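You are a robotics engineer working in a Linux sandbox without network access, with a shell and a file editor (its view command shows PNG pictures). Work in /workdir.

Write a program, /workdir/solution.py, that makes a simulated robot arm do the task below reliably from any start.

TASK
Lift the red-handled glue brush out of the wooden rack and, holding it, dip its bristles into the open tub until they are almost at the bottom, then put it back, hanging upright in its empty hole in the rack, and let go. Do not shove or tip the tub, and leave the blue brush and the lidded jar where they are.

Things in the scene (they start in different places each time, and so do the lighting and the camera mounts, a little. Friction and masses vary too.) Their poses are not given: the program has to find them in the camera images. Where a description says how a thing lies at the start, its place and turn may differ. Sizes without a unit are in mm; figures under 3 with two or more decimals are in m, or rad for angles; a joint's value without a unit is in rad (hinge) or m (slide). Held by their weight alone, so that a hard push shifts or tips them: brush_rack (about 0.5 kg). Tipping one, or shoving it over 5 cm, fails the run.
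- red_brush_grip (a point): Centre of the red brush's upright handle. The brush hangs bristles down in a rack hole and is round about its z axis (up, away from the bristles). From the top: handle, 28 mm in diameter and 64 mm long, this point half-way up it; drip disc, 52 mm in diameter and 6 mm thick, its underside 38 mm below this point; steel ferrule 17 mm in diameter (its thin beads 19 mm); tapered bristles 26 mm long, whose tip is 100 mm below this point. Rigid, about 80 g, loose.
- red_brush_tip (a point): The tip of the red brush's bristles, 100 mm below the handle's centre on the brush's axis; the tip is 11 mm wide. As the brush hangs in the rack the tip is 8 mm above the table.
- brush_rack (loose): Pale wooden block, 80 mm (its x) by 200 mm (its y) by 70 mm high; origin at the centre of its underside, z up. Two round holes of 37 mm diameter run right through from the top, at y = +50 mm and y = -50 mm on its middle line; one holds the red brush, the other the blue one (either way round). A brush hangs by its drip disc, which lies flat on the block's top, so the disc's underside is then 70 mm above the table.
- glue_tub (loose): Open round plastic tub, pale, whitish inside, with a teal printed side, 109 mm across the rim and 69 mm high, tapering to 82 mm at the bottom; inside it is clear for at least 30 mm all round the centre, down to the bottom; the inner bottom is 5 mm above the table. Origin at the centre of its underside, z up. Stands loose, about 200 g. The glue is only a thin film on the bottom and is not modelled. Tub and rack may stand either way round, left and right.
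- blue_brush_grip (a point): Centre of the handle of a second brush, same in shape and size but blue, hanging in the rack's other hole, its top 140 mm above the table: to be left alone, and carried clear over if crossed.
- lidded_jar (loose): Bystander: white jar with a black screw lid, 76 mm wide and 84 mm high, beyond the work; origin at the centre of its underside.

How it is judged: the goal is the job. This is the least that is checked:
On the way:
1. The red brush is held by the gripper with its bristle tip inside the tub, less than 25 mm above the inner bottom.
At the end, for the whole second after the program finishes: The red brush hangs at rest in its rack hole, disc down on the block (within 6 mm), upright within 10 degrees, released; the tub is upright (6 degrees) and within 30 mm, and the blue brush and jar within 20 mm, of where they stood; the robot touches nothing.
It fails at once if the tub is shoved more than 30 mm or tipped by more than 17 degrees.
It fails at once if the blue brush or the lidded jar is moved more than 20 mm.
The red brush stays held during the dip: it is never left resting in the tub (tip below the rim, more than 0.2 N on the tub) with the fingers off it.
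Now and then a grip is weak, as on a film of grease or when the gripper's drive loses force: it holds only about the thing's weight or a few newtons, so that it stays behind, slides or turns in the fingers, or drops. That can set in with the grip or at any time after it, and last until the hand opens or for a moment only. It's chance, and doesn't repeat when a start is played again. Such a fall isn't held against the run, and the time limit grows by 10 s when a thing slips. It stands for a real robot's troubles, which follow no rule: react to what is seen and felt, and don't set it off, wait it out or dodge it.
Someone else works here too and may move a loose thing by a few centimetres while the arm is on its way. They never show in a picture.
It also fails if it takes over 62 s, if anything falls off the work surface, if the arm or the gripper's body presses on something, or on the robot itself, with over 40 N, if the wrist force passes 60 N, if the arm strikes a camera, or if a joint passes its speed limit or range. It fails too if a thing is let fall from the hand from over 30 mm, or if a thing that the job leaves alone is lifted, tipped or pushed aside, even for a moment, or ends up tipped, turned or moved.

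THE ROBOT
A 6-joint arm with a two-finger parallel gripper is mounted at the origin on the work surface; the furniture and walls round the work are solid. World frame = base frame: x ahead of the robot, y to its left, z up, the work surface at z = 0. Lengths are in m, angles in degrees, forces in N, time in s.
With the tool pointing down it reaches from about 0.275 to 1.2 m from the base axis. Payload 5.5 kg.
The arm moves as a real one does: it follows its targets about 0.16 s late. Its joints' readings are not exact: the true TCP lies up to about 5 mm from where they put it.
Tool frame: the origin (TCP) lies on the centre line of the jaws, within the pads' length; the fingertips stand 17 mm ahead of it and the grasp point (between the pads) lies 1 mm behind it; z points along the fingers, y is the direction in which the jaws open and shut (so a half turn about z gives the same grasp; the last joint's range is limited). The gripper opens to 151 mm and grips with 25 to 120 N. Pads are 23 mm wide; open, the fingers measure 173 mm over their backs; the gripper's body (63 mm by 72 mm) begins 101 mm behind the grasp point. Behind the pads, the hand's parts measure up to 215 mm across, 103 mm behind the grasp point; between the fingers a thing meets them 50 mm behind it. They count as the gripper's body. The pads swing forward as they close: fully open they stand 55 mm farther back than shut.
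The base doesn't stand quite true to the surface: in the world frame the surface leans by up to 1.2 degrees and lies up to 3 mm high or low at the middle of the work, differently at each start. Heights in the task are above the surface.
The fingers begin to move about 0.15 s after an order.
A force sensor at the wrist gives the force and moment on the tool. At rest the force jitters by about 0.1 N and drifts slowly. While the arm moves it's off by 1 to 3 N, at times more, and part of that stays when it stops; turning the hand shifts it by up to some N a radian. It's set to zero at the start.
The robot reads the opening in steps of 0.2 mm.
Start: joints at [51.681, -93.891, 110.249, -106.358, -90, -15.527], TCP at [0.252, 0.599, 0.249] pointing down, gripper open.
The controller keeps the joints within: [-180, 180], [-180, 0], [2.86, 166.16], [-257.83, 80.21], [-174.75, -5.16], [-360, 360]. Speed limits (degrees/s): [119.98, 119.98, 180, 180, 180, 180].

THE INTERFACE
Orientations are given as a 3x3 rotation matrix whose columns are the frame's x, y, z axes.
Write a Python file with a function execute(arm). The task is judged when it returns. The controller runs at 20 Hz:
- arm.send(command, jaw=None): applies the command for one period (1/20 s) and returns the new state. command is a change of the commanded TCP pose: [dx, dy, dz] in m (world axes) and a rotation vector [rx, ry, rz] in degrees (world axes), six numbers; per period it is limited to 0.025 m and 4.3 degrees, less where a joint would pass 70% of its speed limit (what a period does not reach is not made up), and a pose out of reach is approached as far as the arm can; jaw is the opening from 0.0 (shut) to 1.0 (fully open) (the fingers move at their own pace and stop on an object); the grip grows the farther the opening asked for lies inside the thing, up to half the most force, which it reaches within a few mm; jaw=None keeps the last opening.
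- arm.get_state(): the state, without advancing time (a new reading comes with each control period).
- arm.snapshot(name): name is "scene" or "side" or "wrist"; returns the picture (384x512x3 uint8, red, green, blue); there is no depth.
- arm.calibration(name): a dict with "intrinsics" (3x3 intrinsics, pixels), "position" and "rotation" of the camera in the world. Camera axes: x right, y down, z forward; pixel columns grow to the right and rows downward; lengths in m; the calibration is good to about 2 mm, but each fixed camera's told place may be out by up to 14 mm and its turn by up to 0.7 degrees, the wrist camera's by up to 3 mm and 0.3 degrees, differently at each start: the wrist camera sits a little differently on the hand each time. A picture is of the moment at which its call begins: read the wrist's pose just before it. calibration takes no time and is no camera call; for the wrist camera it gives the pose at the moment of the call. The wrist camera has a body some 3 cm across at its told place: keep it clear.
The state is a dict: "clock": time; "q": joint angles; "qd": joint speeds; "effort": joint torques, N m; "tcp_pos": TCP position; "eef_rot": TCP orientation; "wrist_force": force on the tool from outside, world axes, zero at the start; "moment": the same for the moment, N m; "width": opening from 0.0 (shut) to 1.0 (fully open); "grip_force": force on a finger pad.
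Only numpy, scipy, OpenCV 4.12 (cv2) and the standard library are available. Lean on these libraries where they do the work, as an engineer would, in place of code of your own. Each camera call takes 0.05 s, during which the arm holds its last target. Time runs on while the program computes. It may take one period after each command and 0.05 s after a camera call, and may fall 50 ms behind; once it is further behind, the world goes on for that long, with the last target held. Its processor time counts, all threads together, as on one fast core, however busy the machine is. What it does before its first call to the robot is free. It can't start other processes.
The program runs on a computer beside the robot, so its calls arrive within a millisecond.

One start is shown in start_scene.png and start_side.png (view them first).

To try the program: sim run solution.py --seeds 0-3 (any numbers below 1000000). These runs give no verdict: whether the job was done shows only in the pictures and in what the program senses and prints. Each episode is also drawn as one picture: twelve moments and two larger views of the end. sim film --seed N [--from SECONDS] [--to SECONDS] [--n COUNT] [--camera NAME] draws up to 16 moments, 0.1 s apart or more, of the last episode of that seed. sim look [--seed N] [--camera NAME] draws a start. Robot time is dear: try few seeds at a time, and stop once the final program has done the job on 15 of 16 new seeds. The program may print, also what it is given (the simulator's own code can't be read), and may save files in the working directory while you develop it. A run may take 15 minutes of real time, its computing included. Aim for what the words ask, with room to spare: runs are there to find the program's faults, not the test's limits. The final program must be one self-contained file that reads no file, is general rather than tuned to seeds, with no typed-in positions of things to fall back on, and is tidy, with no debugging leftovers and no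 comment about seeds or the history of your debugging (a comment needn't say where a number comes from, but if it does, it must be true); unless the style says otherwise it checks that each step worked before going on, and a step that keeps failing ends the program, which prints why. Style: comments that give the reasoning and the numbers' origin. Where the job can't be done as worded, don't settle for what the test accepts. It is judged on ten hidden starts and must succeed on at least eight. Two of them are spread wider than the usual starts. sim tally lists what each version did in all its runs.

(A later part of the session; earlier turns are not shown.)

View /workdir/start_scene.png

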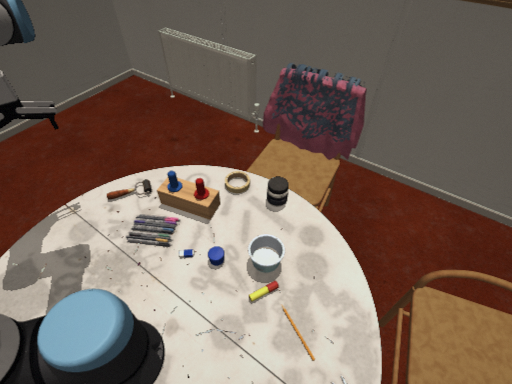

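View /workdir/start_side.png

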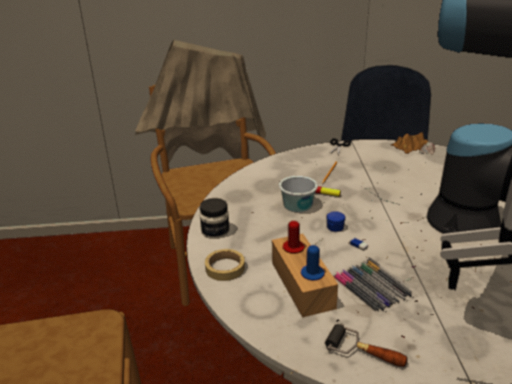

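```bash
cd /workdir && sed -n 1,560p solution.py
```

```bash
cd /workdir && sed -n 560,1200p solution.py
```

```bash
cd /workdir && cat t11.py reg.py reg2.py mk.sh; ls; ls d | wc -l
```

```text
"""Take the red glue brush from its rack, dip it in the tub and hang it back.

The fixed cameras say roughly where things are (they may be 30 mm out). Every
position the hand acts on is then measured with the wrist camera, by fitting the
known shapes to edges in the picture. The held brush is measured with that same
camera, so the camera's mounting error largely cancels between brush and target,
and a brush that slides or turns in the fingers is noticed as it happens.

The cure for any slip is the same: get the brush back into its hole, picking it
up first if it fell, open the hand, and take a fresh grip.

Lengths are in metres, angles in radians and forces in newtons unless stated.
"""
from collections import namedtuple
from functools import cached_property
from itertools import product

import cv2
import numpy as np
from scipy import ndimage
from scipy.optimize import least_squares
from scipy.spatial.transform import Rotation

cv2.setNumThreads(1)  # the time of all threads is charged, so more only add overhead

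# ---- Sizes from the task description ----
HANDLE_WIDTH = 0.028
TIP_DROP = 0.100       # grip point to bristle tip
DISC_DROP = 0.038      # grip point to the disc's underside
RACK_TOP = 0.070
RACK_HALF = np.array([0.100, 0.040])  # half the block's length and width
HOLE_RADIUS = 0.0185
HOLE_PITCH = 0.100
RIM_TOP = 0.069
BRUSH_TOP = 0.140      # a hanging brush is the tallest thing near the work
JAR_RADIUS, JAR_TOP = 0.038, 0.084
FULL_OPENING = 0.151
PERIOD = 0.05

# The red parts as (radius, height above the grip point). The rounding of the
# handle's end is judged from wrist pictures.
HANDLE = ((0.014, -0.032), (0.014, 0.026), (0.0122, 0.0302), (0.008, 0.032))
DISC = ((0.026, -0.038), (0.026, -0.032))
RIM_RADIUS = 0.0483    # the rim's inner edge, triangulated from wrist pictures
TUB_DEPTH = 0.062      # from that edge to the inner bottom, measured by touching it
EDGE_BIAS = 0.35       # pixels by which the brush's outline measures too small

# ---- Choices ----
CARRY_TIP = BRUSH_TOP + 0.025  # clears the blue brush despite table lean and arm error
CLEAR_TCP = 0.200      # the empty hand's fingertips pass 43 mm over a hanging brush
DIP_GAP = 0.009        # "almost at the bottom", with room for a few mm of height error
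OPEN, NARROW, SHUT = 0.064, 0.046, 0.015  # jaw orders; 13 mm inside the handle is full grip
APPROACH = 0.060       # straight run of the fingers onto the handle and off it
SLIP = 2.5             # pixels that count as a slip: about 4 mm of slide, 3 degrees of turn
# Running into something firm was measured to peak at 1.9 N per mm/s, guard and all.
FEEL_SPEED = 0.010     # where contact is meant: under 20 N
WARY_SPEED = 0.020     # where contact is possible: under 40 N, against a limit of 60 N
SMALL_LEAN = 0.4       # a hand leaning less than this still looks down on the rack
ROUNDS = 6             # tries at gripping before giving up

UP = np.array([0.0, 0.0, 1.0])

# The hand at the NARROW opening, for clearance checks: points round rectangular sections
# (z, half x, inner y, outer y) in the tool frame. Pads and body are as described, the
# rest is judged from pictures.
HAND = np.array([(x, side * y, z) for z, half, inner, outer in (
    (0.017, 0.012, 0.023, 0.032), (0.0, 0.012, 0.023, 0.034), (-0.018, 0.012, 0.023, 0.040),
    (-0.040, 0.018, 0.025, 0.056), (-0.070, 0.020, 0.0, 0.056), (-0.101, 0.036, 0.0, 0.056),
    (-0.150, 0.036, 0.0, 0.040), (-0.200, 0.040, 0.0, 0.040), (-0.280, 0.050, 0.0, 0.050))
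    for x in (-half, 0, half) for y in (inner, (inner + outer) / 2, outer) for side in (-1, 1)])
WRIST_BEHIND = 0.382   # TCP to the wrist's centre, from the arm's joint readings


class Failure(Exception):
    """A step keeps failing, so the program ends."""


class Blocked(Exception):
    """A move was stopped by a force, or by things not being where they were."""


class Slipped(Exception):
    """The brush is still in the hand, but the grip cannot be trusted."""


class Dropped(Exception):
    """The brush is not in the hand."""


class Brush(namedtuple("Brush", "grip axis")):
    """A brush's pose: its grip point, and its axis pointing away from the bristles."""

    @property
    def tip(self):
        return self.grip - TIP_DROP * self.axis

    @property
    def tilt(self):
        return angle(self.axis, UP)


class Rack(namedtuple("Rack", "hole to_blue")):
    """The rack's pose: the mouth of the red brush's hole, and the way to the other hole."""

    @property
    def centre(self):
        return self.hole + HOLE_PITCH / 2 * self.to_blue

    @property
    def axes(self):
        return np.array([self.to_blue, np.cross(UP, self.to_blue)])

    def turned(self, degrees, centre):
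        to_blue = Rotation.from_euler("z", degrees, degrees=True).apply(self.to_blue)
        return Rack(centre - HOLE_PITCH / 2 * to_blue, to_blue)

    def corners(self):
        top = self.centre + ([[1, 1], [-1, 1], [-1, -1], [1, -1]] * RACK_HALF) @ self.axes
        return np.vstack([top, top - RACK_TOP * UP])


def unit(v):
    return v / (np.linalg.norm(v, axis=-1, keepdims=True) + 1e-12)


def angle(a, b):
    return np.arccos(np.clip(a @ b, -1, 1))


def level(v):
    """The horizontal part of a vector."""
    return np.array([v[0], v[1], 0.0])


def spokes(count):
    """Horizontal unit vectors, evenly spread."""
    turn = np.arange(count) * 2 * np.pi / count
    return np.c_[np.cos(turn), np.sin(turn), np.zeros(count)]


def bearing(v):
    return np.arctan2(v[1], v[0])


def hand_frame(yaw, lean):
    """The hand pointing down with its camera toward `yaw`, then leant away from there."""
    heading = np.array([np.cos(yaw), np.sin(yaw), 0.0])
    x = np.cos(lean) * heading + np.sin(lean) * UP
    z = np.sin(lean) * heading - np.cos(lean) * UP
    return np.c_[x, np.cross(z, x), z]


def wrist_has_room(pos, turn):
    """Can the arm take this pose with ease?

    Its reach begins with the wrist 0.275 m from the base axis. And a hand near level
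    must point back at the base: sideways the fifth joint nears its limit, and outward
    the forearm would come down to the table.
    """
    ahead = hand_frame(*turn)[:, 2]
    wrist = level(pos - WRIST_BEHIND * ahead)
    steep = abs(turn[1]) < np.radians(60)
    return np.linalg.norm(wrist) > 0.35 and (steep or ahead @ unit(wrist) < -0.6)


# ---------------------------------------------------------------- pictures

class View:
    """A picture with the pose of the camera that took it."""

    def __init__(self, name, image, calibration):
        self.name, self.image = name, image
        self.lens = np.array(calibration["intrinsics"])
        self.rot = np.array(calibration["rotation"])
        self.pos = np.array(calibration["position"])

    def project(self, points):
        p = (points - self.pos) @ self.rot @ self.lens.T
        return p[..., :2] / p[..., 2:]

    def rays(self, pixels):
        return unit(np.insert(pixels, 2, 1.0, axis=-1) @ np.linalg.inv(self.lens).T @ self.rot.T)

    def on_plane(self, pixels, height):
        rays = self.rays(pixels)
        return self.pos + rays * (height - self.pos[2]) / rays[..., 2:]

    @cached_property
    def balanced(self):
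        """The picture with the lamp's tint removed, judged on unclipped greys."""
        pixels = self.image[::6, ::6].reshape(-1, 3).astype(np.float32)
        high, low = pixels.max(1), pixels.min(1)
        grey = pixels[(low > 0.55 * high) & (high > 60) & (high < 215)]
        tint = np.median(grey / grey.mean(1, keepdims=True), 0) if len(grey) else 1
        return self.image / np.float32(tint)

    @cached_property
    def grey(self):
        return cv2.cvtColor(self.balanced, cv2.COLOR_RGB2GRAY)

    @cached_property
    def hsv(self):
        """Colours, less a typical share of the haze that bright things spread on the lens."""
        haze = cv2.blur(self.balanced, (71, 71))
        picture = np.maximum(self.balanced - 0.1 * haze, 1) / 0.9
        hue, saturation, value = cv2.split(cv2.cvtColor(picture, cv2.COLOR_RGB2HSV))
        return np.where(hue > 300, hue - 360, hue), saturation, value

    @cached_property
    def chroma(self):
        return self.hsv[1] * self.hsv[2]

    def coloured(self, low, high, least):
        hue, saturation, value = self.hsv
        return ((hue > low) & (hue < high) & (saturation > least) & (value > 28)).astype(np.float32)

    # Hue limits are in degrees, read from pictures. The brush is near 0; the carpet
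    # starts at 8 in the fixed cameras and at 13 in the wrist camera, where glare
    # from the wood can lift a shaded brush to 9.
    @cached_property
    def red(self):
        return self.coloured(-15, 12 if self.name == "wrist" else 6, 0.25)

    @cached_property
    def blue(self):
        return self.coloured(200, 228, 0.3)

    @cached_property
    def wood(self):
        """Orange, but toward yellow-green where bright light clips the red channel."""
        return self.coloured(17, 110, 0.18)

    @cached_property
    def teal(self):
        """The tub's print is pale, but has clearly more green than red."""
        r, g, b = cv2.split(np.log(cv2.GaussianBlur(self.balanced, (0, 0), 0.8) + 8))
        return ((g - r > 0.13) & (b - g < g - r)).astype(np.float32)

    @cached_property
    def dark(self):
        """Black things. The jar has a fifth of the table's brightness, shadows a third or more."""
        value = self.hsv[2]
        table = np.percentile(value[::4, ::4], 92)
        return np.clip((0.35 - value / table) / 0.15, 0, 1) * (self.chroma < 20)

    @cached_property
    def clear(self):
        """Wrist pixels not hidden by the fingers (rows 192 on) or by the red brush."""
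        clear = 1 - cv2.dilate(self.red, np.ones((7, 7)))
        clear[192:] = 0
        return clear


def sample(layer, pixels):
    """Interpolate a picture at a 2-D array of pixel positions."""
    return cv2.remap(layer, pixels.astype(np.float32), None, cv2.INTER_LINEAR)


class Grid:
    """A square of candidate places, onto which pictures are laid as seen from above."""

    def __init__(self, centre, half, step):
        ticks = np.arange(-half, half + step / 2, step)
        self.step = step
        self.xy = np.stack(np.meshgrid(centre[0] + ticks, centre[1] + ticks), -1)

    def lay(self, view, layer, height):
        corner = np.r_[self.xy[0, 0], height]
        to_pixels = view.lens @ view.rot.T @ np.c_[self.step * np.eye(3)[:, :2], corner - view.pos]
        return cv2.warpPerspective(layer, to_pixels, self.xy.shape[:2],
                                   flags=cv2.INTER_LINEAR | cv2.WARP_INVERSE_MAP)

    def mean(self, layer, inner, outer, component=None):
        """Mean over an annulus round each place; optionally times the outward x or y."""
        reach = int(outer / self.step) + 1
        offset = np.meshgrid(*[np.arange(-reach, reach + 1) * self.step] * 2)
        radius = np.hypot(*offset)
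        kernel = ((radius >= inner) & (radius <= outer)).astype(float)
        kernel /= kernel.sum()
        if component is not None:
            kernel *= offset[component] / (radius + 1e-9)
        return cv2.filter2D(layer, -1, kernel, borderType=cv2.BORDER_CONSTANT)

    def ring(self, view, height, radius):
        """Share of a circle along which the picture brightens outward.

        The tub's inner wall is darker than its rim, and the jar's lid than the table.
        Log brightness and a capped gradient make lit and shaded parts count alike.
        """
        flat = cv2.GaussianBlur(self.lay(view, np.log(view.grey + 10), height), (0, 0), 0.8)
        slope = cv2.Sobel(flat, -1, 1, 0), cv2.Sobel(flat, -1, 0, 1)
        weight = 1 / (np.hypot(*slope) + 0.15)
        if view.name == "wrist":
            weight *= self.lay(view, view.clear, height)
        band = radius - 0.7 * self.step, radius + 0.7 * self.step
        return np.maximum(sum(self.mean(slope[i] * weight, *band, i) for i in (0, 1)), 0)

    def best(self, score, height):
        return np.r_[self.xy[np.unravel_index(np.argmax(score), score.shape)], height]

    def distance(self, point):
        return np.linalg.norm(self.xy - point[:2], axis=-1)

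    def agree(self, scores):
        """Add up the fixed cameras' scores, allowing each to be about 15 mm out."""
        size = 2 * round(0.012 / self.step) + 1
        return sum(ndimage.gaussian_filter(ndimage.maximum_filter(s, size), size / 3)
                   for s in scores)


def hanging_score(grid, view, colour):
    """High where a column of the colour stands on wood: a brush in the rack."""
    column = np.mean([grid.lay(view, colour, z) for z in np.linspace(0.075, 0.130, 5)], 0)
    return column ** 2 * grid.mean(grid.lay(view, view.wood, RACK_TOP), 0.028, 0.040)


def tub_score(grid, view):
    """High for a ring of the rim's size that is neither tan (tape) nor black inside (jar)."""
    wood = grid.mean(grid.lay(view, view.wood, RIM_TOP), 0.035, 0.055)
    dark = grid.mean(grid.lay(view, view.dark, RIM_TOP), 0, 0.04)
    score = grid.ring(view, RIM_TOP, RIM_RADIUS) * (1 - wood) * (1 - dark) ** 2
    if view.name != "wrist":  # a slanting view shows teal just outside the rim, none within
        teal = grid.lay(view, view.teal, RIM_TOP)
        score *= np.minimum(grid.mean(teal, 0.055, 0.09) / 0.06, 1) * (1 - grid.mean(teal, 0, 0.04))
    return score


# ---------------------------------------------------------------- shape fits

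def snap_to_edge(layer, pixels, normals, reach):
    """Move pixels along their normals to the steepest change; also give its steepness.

    In a colour picture any change counts, in a single layer only a rise.
    """
    steps = np.arange(-reach, reach + 0.01, 0.25)
    lines = sample(layer, pixels[:, None] + steps[:, None] * normals[:, None])
    slope = ndimage.gaussian_filter1d(lines, 2, axis=1, order=1, mode="nearest")
    strength = np.linalg.norm(slope, axis=2) if layer.ndim == 3 else slope
    peak = strength.max(1, keepdims=True)
    near = np.abs(steps - steps[strength.argmax(1)][:, None]) <= 1
    weight = np.maximum(strength - 0.6 * peak, 0) * near + 1e-9
    return pixels + normals * (weight @ steps / weight.sum(1))[:, None], peak[:, 0]


def fit_rim(view, centre, find_height):
    """Refine the centre of the tub's rim; None unless enough of it is in the picture."""
    outward = spokes(90)
    free = 3 if find_height else 2
    for reach in (3.0, 1.5):
        pixels = view.project(centre + RIM_RADIUS * outward)
        normals = unit(view.project(centre + 1.05 * RIM_RADIUS * outward) - pixels)
        edges, strength = snap_to_edge(view.grey, pixels, normals, reach)
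        visible = sample(view.clear, pixels[None])[0] > 0.99
        edges = edges[visible & (strength > 0.3)]
        if len(edges) < 20:
            return None

        def misses(mm):
            trial = np.r_[mm / 1000, centre[free:]]
            radii = np.linalg.norm(view.on_plane(edges, trial[2]) - trial, axis=1)
            return 1000 * (radii - RIM_RADIUS)

        fit = least_squares(misses, 1000 * centre[:free], loss="cauchy", f_scale=0.5)
        centre = np.r_[fit.x / 1000, centre[free:]]
    on_circle = np.sum(np.abs(fit.fun) < 1.2)
    needed = 55 if find_height else 20  # a short arc tells little about size, so about height
    return centre if on_circle >= max(needed, 0.5 * visible.sum()) else None


def search_rack(view, last):
    """The pose near the last one at which the borders of the block's top and foot are wood."""
    grid = Grid(last.centre, 0.20, 0.003)
    votes = (2 * view.wood - 1) * view.clear  # for, against, or hidden
    votes = sum(grid.lay(view, votes, last.hole[2] - drop) for drop in (0, RACK_TOP))
    offsets = Grid((0, 0), 0.111, grid.step).xy
    too_far = grid.distance(last.centre) > 0.085
    options = []
    for degrees in range(-25, 26, 5):
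        axes = last.turned(degrees, last.centre).axes[:, :2]
        inset = (RACK_HALF - np.abs(offsets @ axes.T)).min(-1)
        border = ((inset > 0) & (inset < 0.006)).astype(np.float32)
        score = cv2.filter2D(votes, -1, border / border.sum()) - 9 * too_far
        options.append((score.max(), last.turned(degrees, grid.best(score, last.hole[2]))))
    return max(options, key=lambda option: option[0])[1]


def fit_rack(view, last):
    """The rack's pose from its outline, or None.

    The hole itself is a poor mark: the brush hides it, and it looks dark or bright
    as the light falls. Wood against table is a change of colour, in shadow as well.
    """
    rack = search_rack(view, last)
    red, _, blue = cv2.split(np.log(view.balanced + 8))
    not_wood = -np.clip(red - blue, 0.05, 0.5)
    for reach in (6.0, 3.0, 2.0):
        corners = view.project(rack.corners())
        first = cv2.convexHull(corners.astype(np.float32), returnPoints=False)[:, 0]
        second = np.roll(first, -1)
        # Every 3 pixels along the outline, note which two corners the point lies between.
        counts = (np.linalg.norm(corners[second] - corners[first], axis=1) / 3).astype(int)
        shares = np.concatenate([(np.arange(n) + 0.5) / max(n, 1) for n in counts])[:, None]
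        first, second = np.repeat(first, counts), np.repeat(second, counts)
        along = corners[second] - corners[first]
        pixels, normals = corners[first] + shares * along, unit(along[:, ::-1] * [1, -1])
        edges, strength = snap_to_edge(not_wood, pixels, normals, reach)
        visible = sample(view.clear, pixels[None])[0] > 0.99
        inside, outside = sample(view.wood, np.array([edges - 2 * normals, edges + 3 * normals]))
        keep = visible & (strength > 0.008) & (inside > 0.5) & (outside < 0.5)
        if keep.sum() < 20:
            return None

        def moved(x):
            return rack.turned(x[2], rack.centre + np.r_[x[:2], 0] / 1000)

        def misses(x):
            corners = view.project(moved(x).corners())
            along = unit(corners[second] - corners[first])
            return np.sum((edges - corners[first]) * along[:, ::-1] * [1, -1], axis=1)[keep]

        fit = least_squares(misses, np.zeros(3), loss="cauchy", f_scale=0.7)
        rack = moved(fit.x)
    # Edges in two directions must agree, or the block could slide along the one seen.
    agreeing = normals[keep][np.abs(fit.fun) < 1.5]
    pinned = np.linalg.eigvalsh(agreeing.T @ agreeing)[0] > 5
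    return rack if pinned and len(agreeing) > 0.55 * visible.sum() else None


def red_outline(view, near):
    """Sub-pixel outline of the red thing near a point, without the parts fingers cut off."""
    reach = 0.075 * view.lens[0, 0] / np.linalg.norm(near - view.pos)
    window = np.zeros_like(view.red)
    cv2.circle(window, view.project(near).astype(int).tolist(), int(reach), 1, -1)
    hues = view.hsv[0][view.red * window > 0]
    if len(hues) < 100:
        return np.zeros((0, 2))
    # A smudge on the lens can turn shaded red as brown as the carpet, but only gradually.
    # So mark what is surely brush and surely not, and flood the rest up to real edges.
    brush = view.coloured(-15, max(np.percentile(hues, 30) + 4, 5), 0.3) * window
    other = 1 - view.coloured(-25, 21, 0.2) * window
    brush, other = (cv2.erode(mark, np.ones((3, 3))) for mark in (brush, other))
    regions = cv2.watershed(view.image, (2 * brush + other).astype(np.int32))
    mask = cv2.morphologyEx((regions == 2).astype(np.uint8), cv2.MORPH_CLOSE, np.ones((5, 5)))
    contours = cv2.findContours(mask, cv2.RETR_EXTERNAL, cv2.CHAIN_APPROX_NONE)[0]
    if not contours:
        return np.zeros((0, 2))
    pixels = max(contours, key=cv2.contourArea)[:, 0].astype(float)
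    along = ndimage.gaussian_filter1d(pixels, 2, axis=0, order=1, mode="wrap")
    normals = unit(np.c_[-along[:, 1], along[:, 0]])
    edges, strength = snap_to_edge(view.balanced, pixels + 0.8 * normals, normals, 2.0)
    either_side = np.array([edges - 2 * normals, edges + 2.5 * normals])
    (inside, beyond), (_, colour) = sample(view.grey, either_side), sample(view.chroma, either_side)
    finger = (beyond < inside + 6) & (colour < 25)  # colourless, and no brighter than the brush
    return (edges + EDGE_BIAS * normals)[~finger & (strength > 1.5)]


def off_silhouette(view, pixels, brush):
    """Signed distances in pixels from the outlines that handle and disc would have.

    Both are convex, so the distance is the most by which a pixel passes any tangent.
    The smaller of the two is the distance from the brush's outline.
    """
    across = unit(np.cross(brush.axis, view.rot[:, 0] + 0.3 * view.rot[:, 1]))
    circle = spokes(24)[:, :2] @ np.array([across, np.cross(brush.axis, across)])
    u, v = unit(view.project(brush.grip) - view.project(brush.tip))
    directions = spokes(48)[:, :2] @ np.array([[u, v], [-v, u]])
    distances = []
    for part in (HANDLE, DISC):
        hull = view.project(np.vstack([brush.grip + h * brush.axis + r * circle for r, h in part]))
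        distances.append((pixels @ directions.T - (hull @ directions.T).max(0)).max(1))
    return np.array(distances)


def fit_brush(sights, start, hinges=(), share=0.7):
    """Fit the brush to (view, outline) pairs; None if it explains less than `share` of any.

    The brush may turn only about the axes in `hinges`.
    """
    hinges = np.reshape(hinges, (-1, 3))

    def pose(x):  # millimetres and degrees move the outline by similar amounts
        turn = Rotation.from_rotvec(x[3:] @ hinges, degrees=True)
        return Brush(x[:3] / 1000, turn.apply(start.axis))

    def distances(x):
        return np.hstack([off_silhouette(*sight, pose(x)) for sight in sights])

    x = np.r_[1000 * start.grip, np.zeros(len(hinges))]
    ends = np.cumsum([len(outline) for _, outline in sights])
    used = np.ones(ends[-1], bool)
    for stray in (3.0, 1.3):  # pixels; the second pass is without the stray points
        if used.sum() < 40:
            return None
        x = least_squares(lambda x: distances(x).min(0)[used], x,
                          loss="cauchy", f_scale=stray / 2, ftol=2e-3, max_nfev=15).x
        apart = distances(x)
        used = np.abs(apart.min(0)) < stray
    on_handle, on_disc = np.sum(np.abs(apart[:, used]) < 1.3, axis=1)
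    whole = on_disc >= 20 and on_handle >= (8 if len(hinges) else 0)  # a tilt takes both to show
    explained = all(part.mean() > share for part in np.split(used, ends[:-1]))
    return pose(x) if whole and explained else None


def has_moved(view, outline, before, now):
    """Does the picture really show the brush in another pose than before?

    One picture's range is a few millimetres out, but its directions are exact: the
    handle's ends must have moved in the picture. And as a scrap of outline fits many
    poses, the old pose must explain clearly less of it than the new one.
    """
    ends = [view.project(b.grip + np.outer([-0.035, 0.03], b.axis)) for b in (before, now)]
    old, new = (np.sum(np.abs(off_silhouette(view, outline, b).min(0)) < 1.3)
                for b in (before, now))
    return np.abs(ends[0] - ends[1]).max() > SLIP and old < 0.7 * new


def fit_loose_brush(views, near):
    """The brush's pose, however it lies, from wrist views taken apart; or None."""
    sights = [(view, red_outline(view, near)) for view in views]
    if min(len(outline) for _, outline in sights) < 40:
        return None
    # The rays through the outlines' middles cross about 10 mm below the grip point.
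    rays = [view.rays(outline.mean(0)) for view, outline in sights]
    across = [np.eye(3) - np.outer(ray, ray) for ray in rays]
    middle = np.linalg.solve(sum(across), sum(a @ view.pos for a, view in zip(across, views)))
    axes = [UP] + [np.cos(tilt) * UP + np.sin(tilt) * way
                   for tilt in np.radians([25, 50, 75, 100]) for way in spokes(16)]

    def misfit(brush, cap):
        return sum(np.minimum(np.abs(off_silhouette(view, outline[::2], brush).min(0)), cap).mean()
                   for view, outline in sights)

    starts = sorted((Brush(middle + 0.01 * axis, axis) for axis in axes),
                    key=lambda brush: misfit(brush, 8))
    fits = []
    for start in starts[:6]:
        side = unit(np.cross(start.axis, [0.6, 0.8, 0.1]))
        # A fallen brush may be partly hidden, or touch another red thing.
        brush = fit_brush(sights, start, [side, np.cross(start.axis, side)], share=0.45)
        if brush is not None:
            fits.append((misfit(brush, 2), brush))
            if fits[-1][0] < 0.5 * len(sights):  # within half a pixel: no need to try more
                break
    return min(fits, key=lambda fit: fit[0])[1] if fits else None


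def spot_red_brush(view, height=0.05):
    """Rough place of the largest red patch that could be the brush; or None.

    From any side its red parts cover at least 21 cm2; half of that is asked for. Haze
    makes patches of carpet pass for red, so patches are grown over the carpet's hues
    too: the brush then stays small and mostly red, and the carpet does not.
    """
    reddish = np.maximum(view.red, view.coloured(0, 19, 0.4)).astype(np.uint8)
    count, labels, stats, middles = cv2.connectedComponentsWithStats(
        cv2.morphologyEx(reddish, cv2.MORPH_OPEN, np.ones((3, 3))))
    pixels = stats[1:, cv2.CC_STAT_AREA]
    pure = np.bincount(labels.ravel(), view.red.ravel(), count)[1:] > 0.65 * pixels
    places = view.on_plane(middles[1:], height)
    depths = (places - view.pos) @ view.rot[:, 2]
```

```text
    depths = (places - view.pos) @ view.rot[:, 2]
    areas = pixels * (depths / view.lens[0, 0]) ** 2
    in_reach = (depths > 0) & (np.hypot(*places.T[:2]) > 0.275) & (np.hypot(*places.T[:2]) < 1.0)
    areas *= pure & in_reach & (areas > 0.001) & (areas < 0.008)
    return places[np.argmax(areas)] if areas.any() else None


# ---------------------------------------------------------------- the arm

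class Robot:
    """Smooth straight moves with a force guard; keeps count of the commanded pose.

    The jaws always stay level, so an orientation is a `turn`: (yaw, lean).
    """

    def __init__(self, arm):
        self.arm = arm
        self.opening = FULL_OPENING
        self.pos, self.rot = self.measured()
        self.turn = np.array([bearing(self.rot[:, 0]), 0.0])
        camera = arm.calibration("wrist")["position"]
        self.camera = self.rot.T @ (camera - self.pos)  # in the tool frame

    @property
    def state(self):
        return self.arm.get_state()

    def measured(self):
        state = self.state
        return np.array(state["tcp_pos"]), np.array(state["eef_rot"])

    def look(self, name="wrist"):
        calibration = self.arm.calibration(name)
        return View(name, self.arm.snapshot(name), calibration)

    def step(self, pos, rot):
        change = Rotation.from_matrix(rot @ self.rot.T).as_rotvec(degrees=True)
        self.arm.send(np.r_[pos - self.pos, change], self.opening / FULL_OPENING)
        self.pos, self.rot = pos, rot

    def wait(self, seconds):
        for _ in range(round(seconds / PERIOD)):
            self.step(self.pos, self.rot)

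    def set_jaws(self, opening, wait=True):
        """The fingers start 0.15 s late and were timed at 160 mm/s."""
        travel = abs(opening - self.state["width"] * FULL_OPENING)
        self.opening = opening
        self.wait(travel / 0.16 + (0.25 if wait else 0))

    def grip(self):
        """Close, slowly at the last: the pads swing forward and would ram the brush down."""
        self.set_jaws(HANDLE_WIDTH + 0.006, wait=False)
        while self.opening > HANDLE_WIDTH - 0.006:
            self.opening -= 0.002
            self.wait(PERIOD)
        self.opening = SHUT
        self.wait(0.3)

    def nearest(self, turn):
        """The same orientation by the shortest way that leaves the last joint in range.

        That joint reads about the base angle minus the yaw, and may reach 360 degrees.
        """
        yaws = turn[0] + 2 * np.pi * np.arange(-2, 3)
        yaws = yaws[np.abs(yaws) < np.radians(260)]
        return np.array([yaws[np.argmin(np.abs(yaws - self.turn[0]))], turn[1]])

    def move(self, pos, turn=None, speed=0.4, limit=15.0, watch=None, settle=True):
        """Go straight to a pose, calling `watch`, which takes a picture, after each step.

        Raises Blocked if the wrist force grows by `limit`; the default is well above
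        the sensor's 3 N error in motion.
        """
        pos0, turn0 = self.pos, self.turn
        turn = turn0 if turn is None else self.nearest(turn)
        tick = 2 * PERIOD if watch else PERIOD
        # Steps stay within the controller's 25 mm and 4.3 degrees; ramps last up to 0.5 s.
        count = 1 + int(max(np.linalg.norm(pos - pos0) / min(speed * tick, 0.023),
                            np.linalg.norm(turn - turn0) / np.radians(4.0)))
        ramp = np.hanning(2 + int(np.ceil(min(0.5, 2.5 * speed, count * tick) / tick)))[1:-1]
        progress = np.cumsum(np.convolve(np.ones(count), ramp))
        progress = np.r_[progress / progress[-1], np.ones(round(0.3 / tick) if settle else 0)]
        rest = np.array(self.state["wrist_force"])
        for share in progress:
            self.turn = turn0 + share * (turn - turn0)
            self.step(pos0 + share * (pos - pos0), hand_frame(*self.turn))
            force = self.state["wrist_force"]
            if min(np.linalg.norm(force - rest), np.linalg.norm(force)) > limit:
                self.back_off(unit(pos0 - pos))
                raise Blocked("met something in the way")
            if watch:
                watch()
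        if settle:
            self.catch_up()

    def back_off(self, direction):
        """Pull the target, which runs ahead of the arm, back to just short of the contact."""
        target = self.measured()[0] + 0.0005 * direction
        for _ in range(5):
            gap = target - self.pos
            self.step(self.pos + unit(gap) * min(np.linalg.norm(gap), 0.023), self.rot)

    def catch_up(self):
        """The controller drops motion that it cannot make in time; make up for that."""
        pos, rot = self.pos, self.rot
        for _ in range(4):
            actual, turned = self.measured()
            owed = Rotation.from_matrix(rot @ turned.T).as_rotvec()
            if np.linalg.norm(pos - actual) < 0.003 and np.linalg.norm(owed) < 0.015:
                return
            if np.abs(self.state["qd"]).max() < 1.0:  # at rest, so this is not just lag
                self.pos, self.rot = actual, turned
                for share in np.linspace(0.1, 1, 10):
                    self.step(actual + share * (pos - actual),
                              Rotation.from_rotvec(share * owed).as_matrix() @ turned)
            self.wait(0.25)
        self.pos, self.rot = self.measured()
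        raise Blocked("could not reach a pose")

    def rise(self, height, **options):
        if self.pos[2] < height - 0.002:
            self.move(np.r_[self.pos[:2], height], settle=False, **options)


# ---------------------------------------------------------------- the job

class Job:
    def __init__(self, arm):
        self.robot = Robot(arm)
        self.dipped = False
        self.top_known = False  # whether the wrist camera has measured the rack's height
        # The held brush in the tool frame: now, and when it was gripped.
        self.hold = self.taken = None         # best estimates
        self.sighted = self.reference = None  # as single pictures show it
        self.range_error = None               # such a picture's error along the line of sight
        self.survey()

    @property
    def yaw(self):
        """Jaws across the rack, so they open clear of the blue brush: the nearer of two ways."""
        half_turns = round((self.robot.turn[0] - self.rack_bearing) / np.pi)
        return self.rack_bearing + half_turns * np.pi

    def say(self, text):
        print(f"{self.robot.state['clock']:5.1f} s  {text}")

    def run(self):
        """Each round starts by measuring the free brush, which is also the final check."""
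        near = self.rack.hole + DISC_DROP * UP
        for _ in range(ROUNDS):
            brush, view = self.find_brush(near)
            hanging = self.is_hanging(brush, view)
            if hanging and self.dipped:
                self.say("done: the brush has been dipped and hangs in its hole")
                return
            try:
                reached = self.reach_hanging(brush) if hanging else self.reach_fallen(brush, view)
            except Blocked as trouble:
                self.say(f"{trouble}; measuring the brush again")
                self.let_go()
                near = brush.grip
                continue
            try:
                self.take_hold(reached)
                self.use_brush(hanging)
                near = self.rack.hole + DISC_DROP * UP
            except Dropped:
                self.say("the brush is not in the fingers; looking for it")
                self.let_go()
                near = None
        raise Failure(f"the job was not finished in {ROUNDS} tries")

    def use_brush(self, hanging):
        """Lift the gripped brush, dip it if the grip is good, and hang it up."""
        try:
            self.lift(self.watch_grip)
            if hanging:
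                self.dip()
        except (Slipped, Blocked) as trouble:
            self.say(f"{trouble}; taking the brush to the rack")
        self.hang_up()

    # ---- finding things

    def survey(self):
        """Rough places from the fixed cameras, searched over the reach ahead of the robot."""
        views = [self.robot.look(name) for name in ("scene", "side")]
        self.grid = grid = Grid((0.6, 0.0), 0.6, 0.003)
        radius = grid.distance(np.zeros(2))
        reachable = (radius > 0.33) & (radius < 1.0) & (grid.xy[..., 0] > radius / 2)
        red = grid.agree([hanging_score(grid, view, view.red) for view in views]) * reachable
        blue = grid.agree([hanging_score(grid, view, view.blue) for view in views])
        red *= np.maximum(grid.mean(blue, HOLE_PITCH - 0.01, HOLE_PITCH + 0.01), 0) ** 0.25
        if red.max() < 0.1:
            raise Failure("no red brush is to be seen in a rack")
        hole = grid.best(red, RACK_TOP)
        blue *= np.abs(grid.distance(hole) - HOLE_PITCH) < 0.035
        to_blue = unit(grid.best(blue, RACK_TOP) - hole)
        self.rack = Rack(hole, to_blue)
        self.rack_bearing = bearing(to_blue)
        self.tub_scores = grid.agree([tub_score(grid, view) for view in views]) * reachable
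        self.tub = grid.best(self.tub_scores, RIM_TOP)
        # The jar only has to be kept clear of. It is the black thing both cameras see.
        black = [grid.mean(grid.lay(view, view.dark, JAR_TOP / 2), 0, JAR_RADIUS) for view in views]
        self.jar = grid.best(black[0] * black[1] * reachable, JAR_TOP)

    def look_down_on(self, point, height=CLEAR_TCP, shift=1.0, swing=0.0):
        """A picture with the camera (shift 1) or the empty hand (shift 0) over a point."""
        turn = self.yaw + swing, 0.0
        camera = level(hand_frame(*turn) @ self.robot.camera)
        self.robot.rise(CLEAR_TCP - 0.03)
        self.robot.move(np.r_[point[:2], height] - shift * camera, turn)
        return self.robot.look()

    def find_brush(self, near):
        """Measure the free brush from two places; gives it and a view of its surroundings."""
        self.robot.opening = OPEN
        for swing in (0.0, 0.0, 0.9, -0.9, 0.0):  # other sides, if something hides the brush
            if near is None:
                near = self.search_for_brush()
            first = self.look_down_on(near, swing=swing)
            near = spot_red_brush(first, near[2])
            if near is not None:
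                second = self.look_down_on(near, shift=0.0, swing=swing)
                brush = fit_loose_brush([first, second], near)
                if brush is not None:
                    return brush, first
                near = spot_red_brush(second, near[2])  # it may have been moved, or be rolling
        raise Failure("the red brush could not be located")

    def search_for_brush(self):
        """Look from high up, above the hand's place and then above rack and tub."""
        for place in (self.robot.pos, self.rack.hole, self.tub):
            spot = spot_red_brush(self.look_down_on(place, height=0.32, shift=0.5))
            for name in ("side", "scene"):
                if spot is None:
                    spot = spot_red_brush(self.robot.look(name))
            if spot is not None:
                return spot
        raise Failure("the red brush is nowhere to be seen")

    def is_hanging(self, brush, view):
        """Is the brush upright in its hole, with its disc on the block?"""
        disc = brush.grip - DISC_DROP * UP
        upright = brush.tilt < np.radians(8)
        # Table, arm and camera errors together put a true height out by up to 18 mm.
        if not self.top_known and upright and abs(disc[2] - RACK_TOP) < 0.018:
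            self.rack, self.top_known = self.rack._replace(hole=disc), True
        if not self.top_known:
            return False
        # The ferrule has 9 mm of play; a rack that is not made out may have been moved.
        play = 0.06 if self.see_rack(view) is None else 0.015
        offset = disc - self.rack.hole
        return upright and abs(offset[2]) < 0.005 and np.linalg.norm(level(offset)) < play

    def see_obstacles(self, view):
        """Improve the places of tub and jar, if they are in the picture."""
        rim = self.see_tub(view)
        if rim is not None:
            self.tub = rim
        grid = Grid(self.jar, 0.09, 0.002)
        lid = grid.ring(view, JAR_TOP, JAR_RADIUS) * (grid.distance(self.jar) < 0.045)
        if lid.max() > 0.5:
            self.jar = grid.best(lid, JAR_TOP)

    def see_rack(self, view):
        """Update the rack's pose; give how far its hole moved, or None if it was not seen."""
        rack = fit_rack(view, self.rack)
        if rack is None:
            return None
        moved = np.linalg.norm(rack.hole - self.rack.hole)
        self.rack = rack
        return moved

    def see_tub(self, view, whole=False):
        """The centre of the tub's rim, or None; with its height, if the `whole` rim shows.

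        In wrist pictures a whole rim scored over 0.8, and two thirds of one about 0.6.
        Tape rolls, pens and shadows mostly stayed under 0.5.
        """
        grid = Grid(self.tub, 0.10, 0.002)
        score = tub_score(grid, view)
        if score.max() < (0.62 if whole else 0.35):
            return None
        rim = fit_rim(view, grid.best(score, self.tub[2]), find_height=whole)
        return rim if rim is not None and abs(rim[2] - RIM_TOP) < 0.018 else None

    # ---- gripping

    def see_again(self, brush, tolerance):
        """Measure the brush on the way to it. Raises Blocked if it has moved."""
        view = self.robot.look()
        seen = fit_brush([(view, red_outline(view, brush.grip))], brush, share=0.5)
        # One picture tells direction well but range poorly, so only direction is compared.
        ray = unit(brush.grip - view.pos)
        if seen is None or np.linalg.norm(np.cross(seen.grip - brush.grip, ray)) > tolerance:
            raise Blocked("the brush is not where it was")
        return seen

    def reach_hanging(self, brush):
        """Lower the open fingers round the handle."""
        brush = Brush(brush.grip, UP)
        for above in (0.058, 0.0):  # at 58 mm the fingertips are just over the handle
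            self.robot.move(brush.grip + above * UP, (self.yaw, 0.0), speed=0.08, limit=6.0)
            self.see_again(brush, 0.006)
        return brush

    def reach_fallen(self, brush, view):
        """Put the fingers round the handle of a brush that lies or leans somewhere."""
        if not self.top_known:  # it cannot have fallen yet
            raise Blocked("the brush does not seem to hang in the rack")
        self.say(f"the brush lies {np.degrees(brush.tilt):.0f} degrees from upright")
        self.see_obstacles(view)
        pos, turn = self.plan_grip(brush)
        _, across, ahead = hand_frame(*turn).T
        self.robot.opening = NARROW
        start = pos - APPROACH * ahead
        self.robot.move(np.r_[start[:2], CLEAR_TCP], turn, settle=False)
        self.robot.move(start, speed=0.2)
        # With the hand turned round, the camera's mounting error counts twice.
        shift = across * ((self.see_again(brush, 0.014).grip - brush.grip) @ across)
< truncated lines 323-339 >
        rack = self.rack
        beside_rack = (np.abs((points - rack.centre) @ rack.axes.T) - RACK_HALF).max(1)
        beside_tub = radius(self.tub) - RIM_RADIUS
        things = (  # (distance to the side, top); the jar's place is known less well
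            (beside_rack, rack.hole[2]),
            (radius(rack.hole + HOLE_PITCH * rack.to_blue) - 0.025, BRUSH_TOP + 0.005),
            ((np.abs(beside_tub) if into_tub else beside_tub) - 0.006, self.tub[2] + 0.002),
            (radius(self.jar) - JAR_RADIUS - 0.01, JAR_TOP + 0.005))
        gaps = [np.maximum(beside, points[:, 2] - top).min() for beside, top in things]
        return np.r_[gaps, points[:, 2].min() - ground]

    def plan_grip(self, brush):
        """The best grip on a fallen brush, as (TCP position, turn).

        The hand leans toward the handle's end. It then shares the brush's tilt with
        the lean it will need at the rack, and neither pose brings it near the table.
        """
        ground = min(brush.tip[2], *(brush.grip[2] + height * brush.axis[2]
                                     - radius * np.sin(brush.tilt)
                                     for radius, height in HANDLE + DISC))
        yaw = bearing(-brush.axis) if brush.tilt > np.radians(5) else self.yaw
        in_tub = np.linalg.norm(level(brush.tip - self.tub)) < RIM_RADIUS
        options = []
        for lean, flip, along, back in product(np.radians([0, 10, 18, 26, 36, 46]), (0, 1),
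                                               (-0.008, 0, 0.01, 0.02), (0, 0.004, 0.008)):
            left = abs(brush.tilt - lean)  # the lean that is left for the rack
            turn = self.robot.nearest((yaw + flip * np.pi, -lean if flip else lean))
            ahead = hand_frame(*turn)[:, 2]
            pos = brush.grip + along * brush.axis - back * ahead
            # Unflipped, the camera will hang below the hand, so less lean is possible.
            if left > np.radians(84 if flip else 66) or not wrist_has_room(pos, turn):
                continue
            path = pos - np.linspace(0, APPROACH, 7)[:, None] * ahead
            gaps = self.clearance(path, turn, ground, in_tub)
            # In millimetres of clearance: prefer little lean left, a central grip, the
            # camera on the side from which it sees the disc, and a short way to turn.
            cost = (4 * left + 100 * abs(along) + 200 * back + 2 * flip
                    + 0.5 * abs(turn[0] - self.robot.turn[0])
                    - 1000 * np.minimum(gaps, 0.004).sum())
            if gaps.min() > -0.004:  # the model is a little too large
                options.append((cost, pos, turn))
        if not options:
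            raise Failure("the brush lies where the hand cannot reach it safely")
        return min(options, key=lambda option: option[0])[1:]

    def take_hold(self, brush):
        """Close on the brush and learn how it sits in the hand."""
        self.robot.grip()
        pos, rot = self.robot.measured()
        self.hold = self.sighted = Brush(rot.T @ (brush.grip - pos), rot.T @ brush.axis)
        self.taken, self.reference = self.hold, None
        self.see_hold()
        self.say(f"gripped the brush with {self.robot.state['grip_force']:.0f} N")

    def learn_hold(self):
        """Merge the first picture of the held brush with its pose before the jaws closed.

        Closing shifts the brush a little, and the picture shows best where its disc went.
        Range and tilt were measured better beforehand, from two places; one picture was
        found to be up to 5 mm and 3 degrees out in those. More than that is real movement.
        """
        disc, known = (brush.grip - DISC_DROP * brush.axis for brush in (self.sighted, self.hold))
        ray = unit(disc - self.robot.camera)
        self.range_error = ray * np.clip((disc - known)[2] / ray[2], -0.006, 0.006)
        turned = angle(self.hold.axis, self.sighted.axis) > np.radians(4.5)
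        axis = self.sighted.axis if turned else self.hold.axis
        self.hold = Brush(disc - self.range_error + DISC_DROP * axis, axis)
        self.accept_hold()

    def accept_hold(self):
        """Count slips from here on."""
        self.taken, self.reference = self.hold, self.sighted

    def see_hold(self):
        """Measure the brush in the hand and return the picture. Raises Dropped."""
        state = self.robot.state
        pos, rot = self.robot.measured()
        view = self.robot.look()
        # The pads give, so the 28 mm handle reads 25 mm; empty, the jaws close to SHUT.
        if not 0.020 < state["width"] * FULL_OPENING < 0.034:
            raise Dropped

        def in_world(hold):
            return Brush(pos + rot @ hold.grip, rot @ hold.axis)

        outline = red_outline(view, in_world(self.sighted).grip)
        brush = fit_brush([(view, outline)], in_world(self.sighted), rot[:, 1])
        if brush is None or np.linalg.norm(brush.grip - pos) > 0.05:  # off the pads: a misfit
            return view
        self.sighted = Brush(rot.T @ (brush.grip - pos), rot.T @ brush.axis)
        if self.reference is None:
            self.learn_hold()
        elif has_moved(view, outline, in_world(self.reference), brush):
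            self.hold = self.sighted._replace(grip=self.sighted.grip - self.range_error)
        else:
            self.hold = self.taken
        return view

    def watch_slide(self):
        """Raises Slipped if two pictures running show the brush moved in the fingers."""
        for _ in range(2):
            self.see_hold()
            if self.hold is self.taken:
                return
        moved = np.linalg.norm(self.hold.tip - self.taken.tip)
        raise Slipped(f"the brush moved {1000 * moved:.0f} mm in the fingers")

    def watch_grip(self):
        """Also raises Slipped if the drive goes weak, before anything has moved."""
        self.watch_slide()
        if self.robot.state["grip_force"] < 20:  # a sound grip reads 60 N
            raise Slipped("the grip has lost its force")

    def watch_sag(self):
        """Raises Blocked if a sliding brush is about to hang too low to pass the blue one."""
        self.see_hold()
        if self.tip()[2] < BRUSH_TOP + 0.01:
            raise Blocked("the brush has slid down")

    def let_go(self):
        """Open, and draw the fingers straight back off the handle."""
        self.robot.set_jaws(max(NARROW, self.robot.opening))
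        self.robot.move(self.robot.pos - APPROACH * self.robot.rot[:, 2], speed=0.15, settle=False)

    # ---- carrying

    def tip(self):
        return self.robot.pos + self.robot.rot @ self.hold.tip

    def move_tip(self, target, **options):
        self.robot.move(target - self.robot.rot @ self.hold.tip, **options)

    def lift(self, watch):
        """Raise the brush straight up until it may swing upright above everything."""
        self.robot.rise(CARRY_TIP + np.linalg.norm(self.hold.tip), speed=0.12, watch=watch)

    def upright(self):
        """The hand's turn in which the brush, as now held, is upright."""
        x, _, z = self.hold.axis
        lean = np.arctan2(x, -z)
        if abs(lean) < np.radians(3):  # within the error of measuring it
            lean = 0.0
        if abs(lean) < SMALL_LEAN:
            return self.yaw, lean

        # A hand that leans far takes the nearest direction in which it has room at the rack.
        def cost(turn):
            seat = self.rack.hole + DISC_DROP * UP - hand_frame(*turn) @ self.hold.grip
            gap = self.clearance(seat, turn, 0.0).min() if wrist_has_room(seat, turn) else -1
            away = hand_frame(*turn)[:, 2] @ self.rack.to_blue > -0.2  # from the blue brush
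            return abs(turn[0] - self.robot.turn[0]) - 1000 * min(gap, 0.01) - 5 * away

        return min((self.robot.nearest((self.robot.turn[0] + change, lean))
                    for change in np.radians(np.arange(-180, 180, 15))), key=cost)

    def carry_to(self, point, watch, shift=0.0):
        """Carry the tip over a point, or short of it so that the disc does not hide it."""
        turn = self.upright()
        rot = hand_frame(*turn)
        tip = np.r_[point[:2], CARRY_TIP] - shift * level(rot @ self.robot.camera)
        self.robot.move(tip - rot @ self.hold.tip, turn, 0.23, watch=watch, settle=shift > 0)

    # ---- dipping

    def find_tub(self):
        """Measure the rim, with its height, from straight above."""
        for _ in range(6):
            self.carry_to(self.tub, self.watch_grip, shift=1.0)
            view = self.see_hold()
            rim = self.see_tub(view, whole=True)
            if rim is not None:
                self.tub = rim
                return
            rim = self.see_tub(view)  # partly hidden, perhaps; else try the next best guess
            if rim is None or np.linalg.norm(rim - self.tub) < 0.01:
                self.tub_scores *= self.grid.distance(self.tub) > 0.07
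                rim = self.grid.best(self.tub_scores, RIM_TOP)
            self.tub = rim
        self.hang_up()
        raise Failure("the tub could not be located")

    def dip(self):
        """Dip the bristles, making sure just above the rim that the tub has not been moved."""
        last = None
        for _ in range(4):
            self.find_tub()
            steady = last is not None and np.linalg.norm(self.tub - last) < 0.004
            last = self.tub
            self.carry_to(self.tub, self.watch_grip)
            self.move_tip(self.tub + 0.025 * UP, speed=0.15, watch=self.watch_grip)
            rim = fit_rim(self.see_hold(), self.tub, find_height=False)
            # Half the rim is hidden from here. If too little of it shows, two full
            # measurements that agree will do: the tub has 30 mm of room all round.
            if steady or (rim is not None and np.linalg.norm(rim - self.tub) < 0.004):
                self.lower_into_tub()
            self.lift(self.watch_grip)
            rim = self.see_tub(self.see_hold())
            if rim is not None and np.linalg.norm(rim - self.tub) > 0.03:
                self.dipped = False  # the tub was moved, perhaps from under the brush
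            if self.dipped:
                return
            self.say("not dipped yet; measuring the tub again")
        self.hang_up()
        raise Failure("the brush could not be lowered into the tub")

    def lower_into_tub(self):
        """Lower the tip to DIP_GAP, slowly at the last in case the bottom comes early."""
        bottom = self.tub - TUB_DEPTH * UP
        try:
            self.move_tip(bottom + (DIP_GAP + 0.008) * UP, speed=0.07, limit=6.0,
                          watch=self.watch_grip, settle=False)
            self.move_tip(bottom + DIP_GAP * UP, speed=WARY_SPEED, limit=4.0)
            self.robot.wait(0.3)
        except Blocked:
            pass  # where the tip has got to is judged below
        self.see_hold()
        gap = self.tip()[2] - bottom[2]
        self.dipped = gap < DIP_GAP + 0.005
        self.say(f"the tip is {1000 * gap:.0f} mm above the tub's bottom")

    def leave_tub(self):
        """After a slip in the tub, get the brush out without leaving it behind."""
        for opening in (0.036, NARROW, NARROW, NARROW):
            self.robot.wait(0.2)
            self.see_hold()
            offset = self.tip() - self.tub
            if np.linalg.norm(level(offset)) > RIM_RADIUS or offset[2] > 0:
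                return
            slid = -self.hold.grip @ self.hold.axis
            if offset[2] < 0.005 - TUB_DEPTH and slid > 0.012:
                # It stands on the bottom. If the pads slide back down the handle without
                # resistance the grip is still weak, and only a fresh one can lift it.
                try:
                    down = -slid * self.robot.rot @ self.hold.axis
                    self.robot.move(self.robot.pos + down, speed=WARY_SPEED, limit=4.0)
                    self.say("the brush stays behind in the tub; gripping it afresh")
                    self.robot.set_jaws(opening, wait=False)
                    self.robot.wait(0.15)
                    self.robot.grip()
                except Blocked:
                    pass
                self.see_hold()
            self.accept_hold()
            try:
                self.lift(self.watch_slide)
                return
            except Slipped as trouble:
                self.say(trouble)
        raise Failure("the brush could not be lifted out of the tub")

    # ---- hanging up

    def hang_up(self):
        """Put the held brush into its hole and let go."""
        self.leave_tub()
        # Two looks should agree. If they do not, one was fooled: try each on its own.
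        for far, near in ((True, True), (False, True), (True, False), (True, True)):
            try:
                if self.in_hole() or self.aim_at_hole(far, near):
                    self.lower_into_hole()
                    self.let_go()
                    self.say("hung the brush up")
                    return
            except Blocked as trouble:
                self.say(f"{trouble}; measuring the hole again")
                self.lift(self.see_hold)
        raise Failure("the brush could not be put into its hole")

    def in_hole(self):
        """Is the tip still in the hole, after a slip while lifting?"""
        offset = self.tip() - self.rack.hole
        return np.linalg.norm(level(offset)) < HOLE_RADIUS and offset[2] < 0

    def aim_at_hole(self, far, near):
        """Bring the tip into the hole's mouth; False if the rack must be measured again.

        The `far` look is from beside the hole, with the whole block in view. The `near`
        one is from just above it, in case the rack has been moved on the way. A single
        look that shows nothing leaves the last pose standing, and touch has to decide.
        """
        self.lift(self.see_hold)
        if far and abs(self.upright()[1]) < SMALL_LEAN:
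            self.carry_to(self.rack.hole, self.watch_sag, shift=0.9)
            self.see_rack(self.see_hold())
        self.carry_to(self.rack.hole, self.watch_sag)
        self.move_tip(self.rack.hole + 0.04 * UP, speed=0.15, watch=self.see_hold)
        if near:
            moved = self.see_rack(self.see_hold())
            if (moved is None and far) or (moved is not None and moved > 0.008):
                return False
        if angle(self.robot.rot @ self.hold.axis, UP) > np.radians(6):  # it turned on the way
            return False
        self.move_tip(self.rack.hole + 0.010 * UP, speed=0.08, watch=self.see_hold, settle=False)
        self.move_tip(self.rack.hole - 0.006 * UP, speed=WARY_SPEED, limit=4.0, settle=False)
        return True

    def lower_into_hole(self):
        """Lower until the disc is felt on the block."""
        seat = np.r_[self.tip()[:2], self.rack.hole[2] + DISC_DROP - TIP_DROP]
        try:
            if self.tip()[2] > seat[2] + 0.005:
                self.move_tip(seat + 0.005 * UP, speed=WARY_SPEED, limit=6.0, settle=False)
```

```text
from solution import *
from ld import load
from reg2 import smudge
def dc(v,k):
    B=cv2.blur(v.balanced,(71,71))+1; t=(v.balanced/B).min(2,keepdims=True); J=v.balanced-k*t*B
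    h,s,val=cv2.split(cv2.cvtColor(J,cv2.COLOR_RGB2HSV)); return np.where(h>300,h-360,h),s*val
at=lambda f,t:min(load(f)[0],key=lambda d:abs(d[3]['clock']-t))
I=lambda im:im
S=[(at('d/r_1870332151.pkl',7.3),I),(at('d/r_957292427.pkl',3.5),I),(at('d/r_957292427.pkl',6.8),I),(at('d/r_5929358440.pkl',3.3),I),(at('d/r_5929358440.pkl',3.3),smudge(280,110,.3)),(at('d/r_1162175603.pkl',20.6),I),(at('d/r_8564703675.pkl',10.8),I),(at('d/r_6092125739.pkl',10.35),I)]
T=[]
for d,m in S:
    v=View(d[0],m(d[2]),d[1]); h,c=dc(v,.75); o=cv2.applyColorMap(np.clip((h+10)*255/30,0,255).astype(np.uint8),cv2.COLORMAP_JET); o[(c<14)|(h<-20)|(h>60)|(v.coloured(-25,21,.2)<1)]=0; T.append(o)
T[0][:15]=cv2.applyColorMap(np.tile(np.linspace(0,255,512).astype(np.uint8),(15,1)),cv2.COLORMAP_JET)
cv2.imwrite('m.png',np.vstack([np.hstack(T[:4]),np.hstack(T[4:])]))
from solution import *
from ld import load
import glob,sys
from multiprocessing import Pool
np.set_printoptions(precision=1,suppress=True,linewidth=220)
class Fake:
    def __init__(s,D,m): s.D={}; [s.D.setdefault(d[0],d) for d in D]; s.st=s.D['scene'][3]; s.m=m
    def get_state(s): return s.st
    def calibration(s,n): return s.D[n][1]
    def snapshot(s,n): return s.m(s.D[n][2])
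U=lambda a:np.clip(a,0,255).astype(np.uint8)
MODS={'raw':lambda im:im,'bright':lambda im:U(im*1.22),'dark':lambda im:U(im*0.65),'haze':lambda im:U(im*.88+.12*cv2.GaussianBlur(im,(0,0),25)),'cool':lambda im:U(im*[.9,1,1.12]),'warm':lambda im:U(im*[1.08,1,.88])}
def one(f):
    D,log=load(f); out=[]; ref=None; W=[d for d in D if d[0]=='wrist']
    for name,m in MODS.items():
        V=lambda d:View(d[0],m(d[2]),d[1]); arm=Fake(D,m); bad=[]
        try: j=Job(arm)
        except Failure as e: out.append(f'{name}: {e}'); continue
        h0=j.rack.hole; t0=j.tub
        v=[V(d) for d in W[:2]]; sp=spot_red_brush(v[0],.108)
        if sp is None or np.linalg.norm((sp-h0)[:2])>.06: out.append(f'{name}: spot {sp} {h0}'); continue
        if len(W)<30: continue
        b=fit_loose_brush(v,sp)
        if b is None or not j.is_hanging(b,v[0]): out.append(f'{name}: nobrush'); continue
        if ref is None: ref=(b,fit_rack(v[1],j.rack) or j.rack,t0)
        if np.linalg.norm(b.grip-ref[0].grip)>.002: bad.append(f'brush {(b.grip-ref[0].grip)*1000}')
        if np.linalg.norm(t0-ref[2])>.03: bad.append('tubguess')
        still=[d for d in W if d[3]['grip_force']>40 and np.abs(d[3]['qd']).max()<1.5 and d[3]['tcp_pos'][2]>.18]
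        still=[d for d,e in zip(still,still[1:]+[None]) if e is None or np.linalg.norm(d[3]['tcp_pos']-e[3]['tcp_pos'])>.01]
        for d in still:
            w=V(d); p=d[3]['tcp_pos']
            if np.linalg.norm((p-b.grip)[:2])<.09 and d[3]['clock']>15:
                r=fit_rack(w,j.rack)
                if r is None: bad.append(f'rack None z{p[2]:.2f}')
                elif np.linalg.norm((r.hole-ref[1].hole)[:2])>.003: bad.append(f'rack {(r.hole-ref[1].hole)*1000} z{p[2]:.2f}')
            if p[2]>.25 and np.linalg.norm((w.pos-ref[2])[:2])<.015 and d[3]['clock']<15:
                j.tub=ref[2]
                if j.see_tub(w,True) is None: bad.append(f'tub None {tub_score(Grid(j.tub,.1,.002),w).max():.2f}')
        if bad: out.append(f'{name}: {bad}')
    return f[4:14],out
if __name__=='__main__':
    fs=[f for f in sorted(glob.glob('d/r_*')) if f[4:8] not in('4830','4892','4907','7886','8043','9510','7784','6092')]
    for r in Pool(4).imap(one,fs): print(*r)
from solution import *
import solution as S
from ld import load
import glob,sys,time
from multiprocessing import Pool
from reg import Fake
np.set_printoptions(precision=1,suppress=True,linewidth=220)
yy,xx=np.mgrid[:384,:512]
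def smudge(cx,cy,a):
    w=(a*np.exp(-((xx-cx)**2+(yy-cy)**2)/2/55**2))[...,None].astype(np.float32)
    def m(im):
        lin=(im/np.float32(255))**2.2; bl=cv2.resize(cv2.GaussianBlur(cv2.resize(lin,(128,96),interpolation=cv2.INTER_AREA),(0,0),8),(512,384))
        return (255*(lin*(1-w)+w*bl)**(1/2.2)).astype(np.uint8)
    return m
MODS={'raw':lambda im:im,'sm1':smudge(255,180,.22),'sm2':smudge(280,110,.3)}
fb=S.fit_brush; cnt=[0,0]
def f2(*a,**k):
    r=fb(*a,**k); cnt[r is None]+=1; return r
S.fit_brush=f2
def one(f):
    D,log=load(f); out=[]; W=[d for d in D if d[0]=='wrist']
    for name,m in MODS.items():
        arm=Fake(D,lambda im:im); j=Job(arm); j.say=lambda t:0; arm.m=m; arm.send=lambda *a:0; j.robot.camera=np.array([.0844,-.0096,-.2059])
        V=lambda d:View(d[0],m(d[2]),d[1]); v=[V(d) for d in W[:2]]; sp=spot_red_brush(v[0],.108); b=None if sp is None else fit_loose_brush(v,sp)
        if b is None or not j.is_hanging(b,v[0]): out.append(f'{name} NOBRUSH {sp}'); continue
        b=Brush(b.grip,UP); ag=''
        for d in W[2:4]:
            arm.D['wrist']=d; arm.st=d[3]
            try: j.see_again(b,.006)
            except Blocked: ag+='!AGAIN'
        H=[]
        for d in W:
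            if d[3]['grip_force']>3: H.append(d)
            elif H: break
        arm.D['wrist']=H[0]; arm.st=H[0][3]; j.take_hold(b); cnt[:]=0,0; mv=0
        for d in H[::2]:
            arm.D['wrist']=d; arm.st=d[3]; j.see_hold(); mv+=j.hold is not j.taken
        out.append(f'{name} z{b.grip[2]*1000:.1f}{ag} tip{j.taken.tip*1000} moved {mv} none {cnt[1]}/{sum(cnt)}')
    return f[4:14],' | '.join(out)
if __name__=='__main__':
    fs=[f for f in sorted(glob.glob('d/r_*')) if f[4:8] not in('4830','4892','4907','7886','8043','9510','7784','9572')]
    for r in Pool(4).imap(one,fs): print(*r)
mk () 
{ 
    ( cat solution.py rec.py;
    echo "WHEN='$2'; WIDTH=$3; LEN=$4";
    cat inj.py ) > t_$1.py
}
A
a.png
b.png
body1.py
c.png
d
ed.py
feel.py
inj.py
ld.py
lg.py
m.png
m2.png
m3.png
mk.sh
o2
o3
p0.py
p1.py
p2.py
pics
rec.py
reg.py
reg2.py
replay.py
show.py
solution.py
start_scene.png
start_side.png
t.py
t10.py
t11.py
t2.py
t3.py
t4.py
t5.py
t6.py
t7.py
t8.py
t9.py
t_drop.py
t_droptub.py
t_feel.py
t_rec.py
t_slide.py
t_stay.py
t_tub.py
v.py
vis.py
41
```

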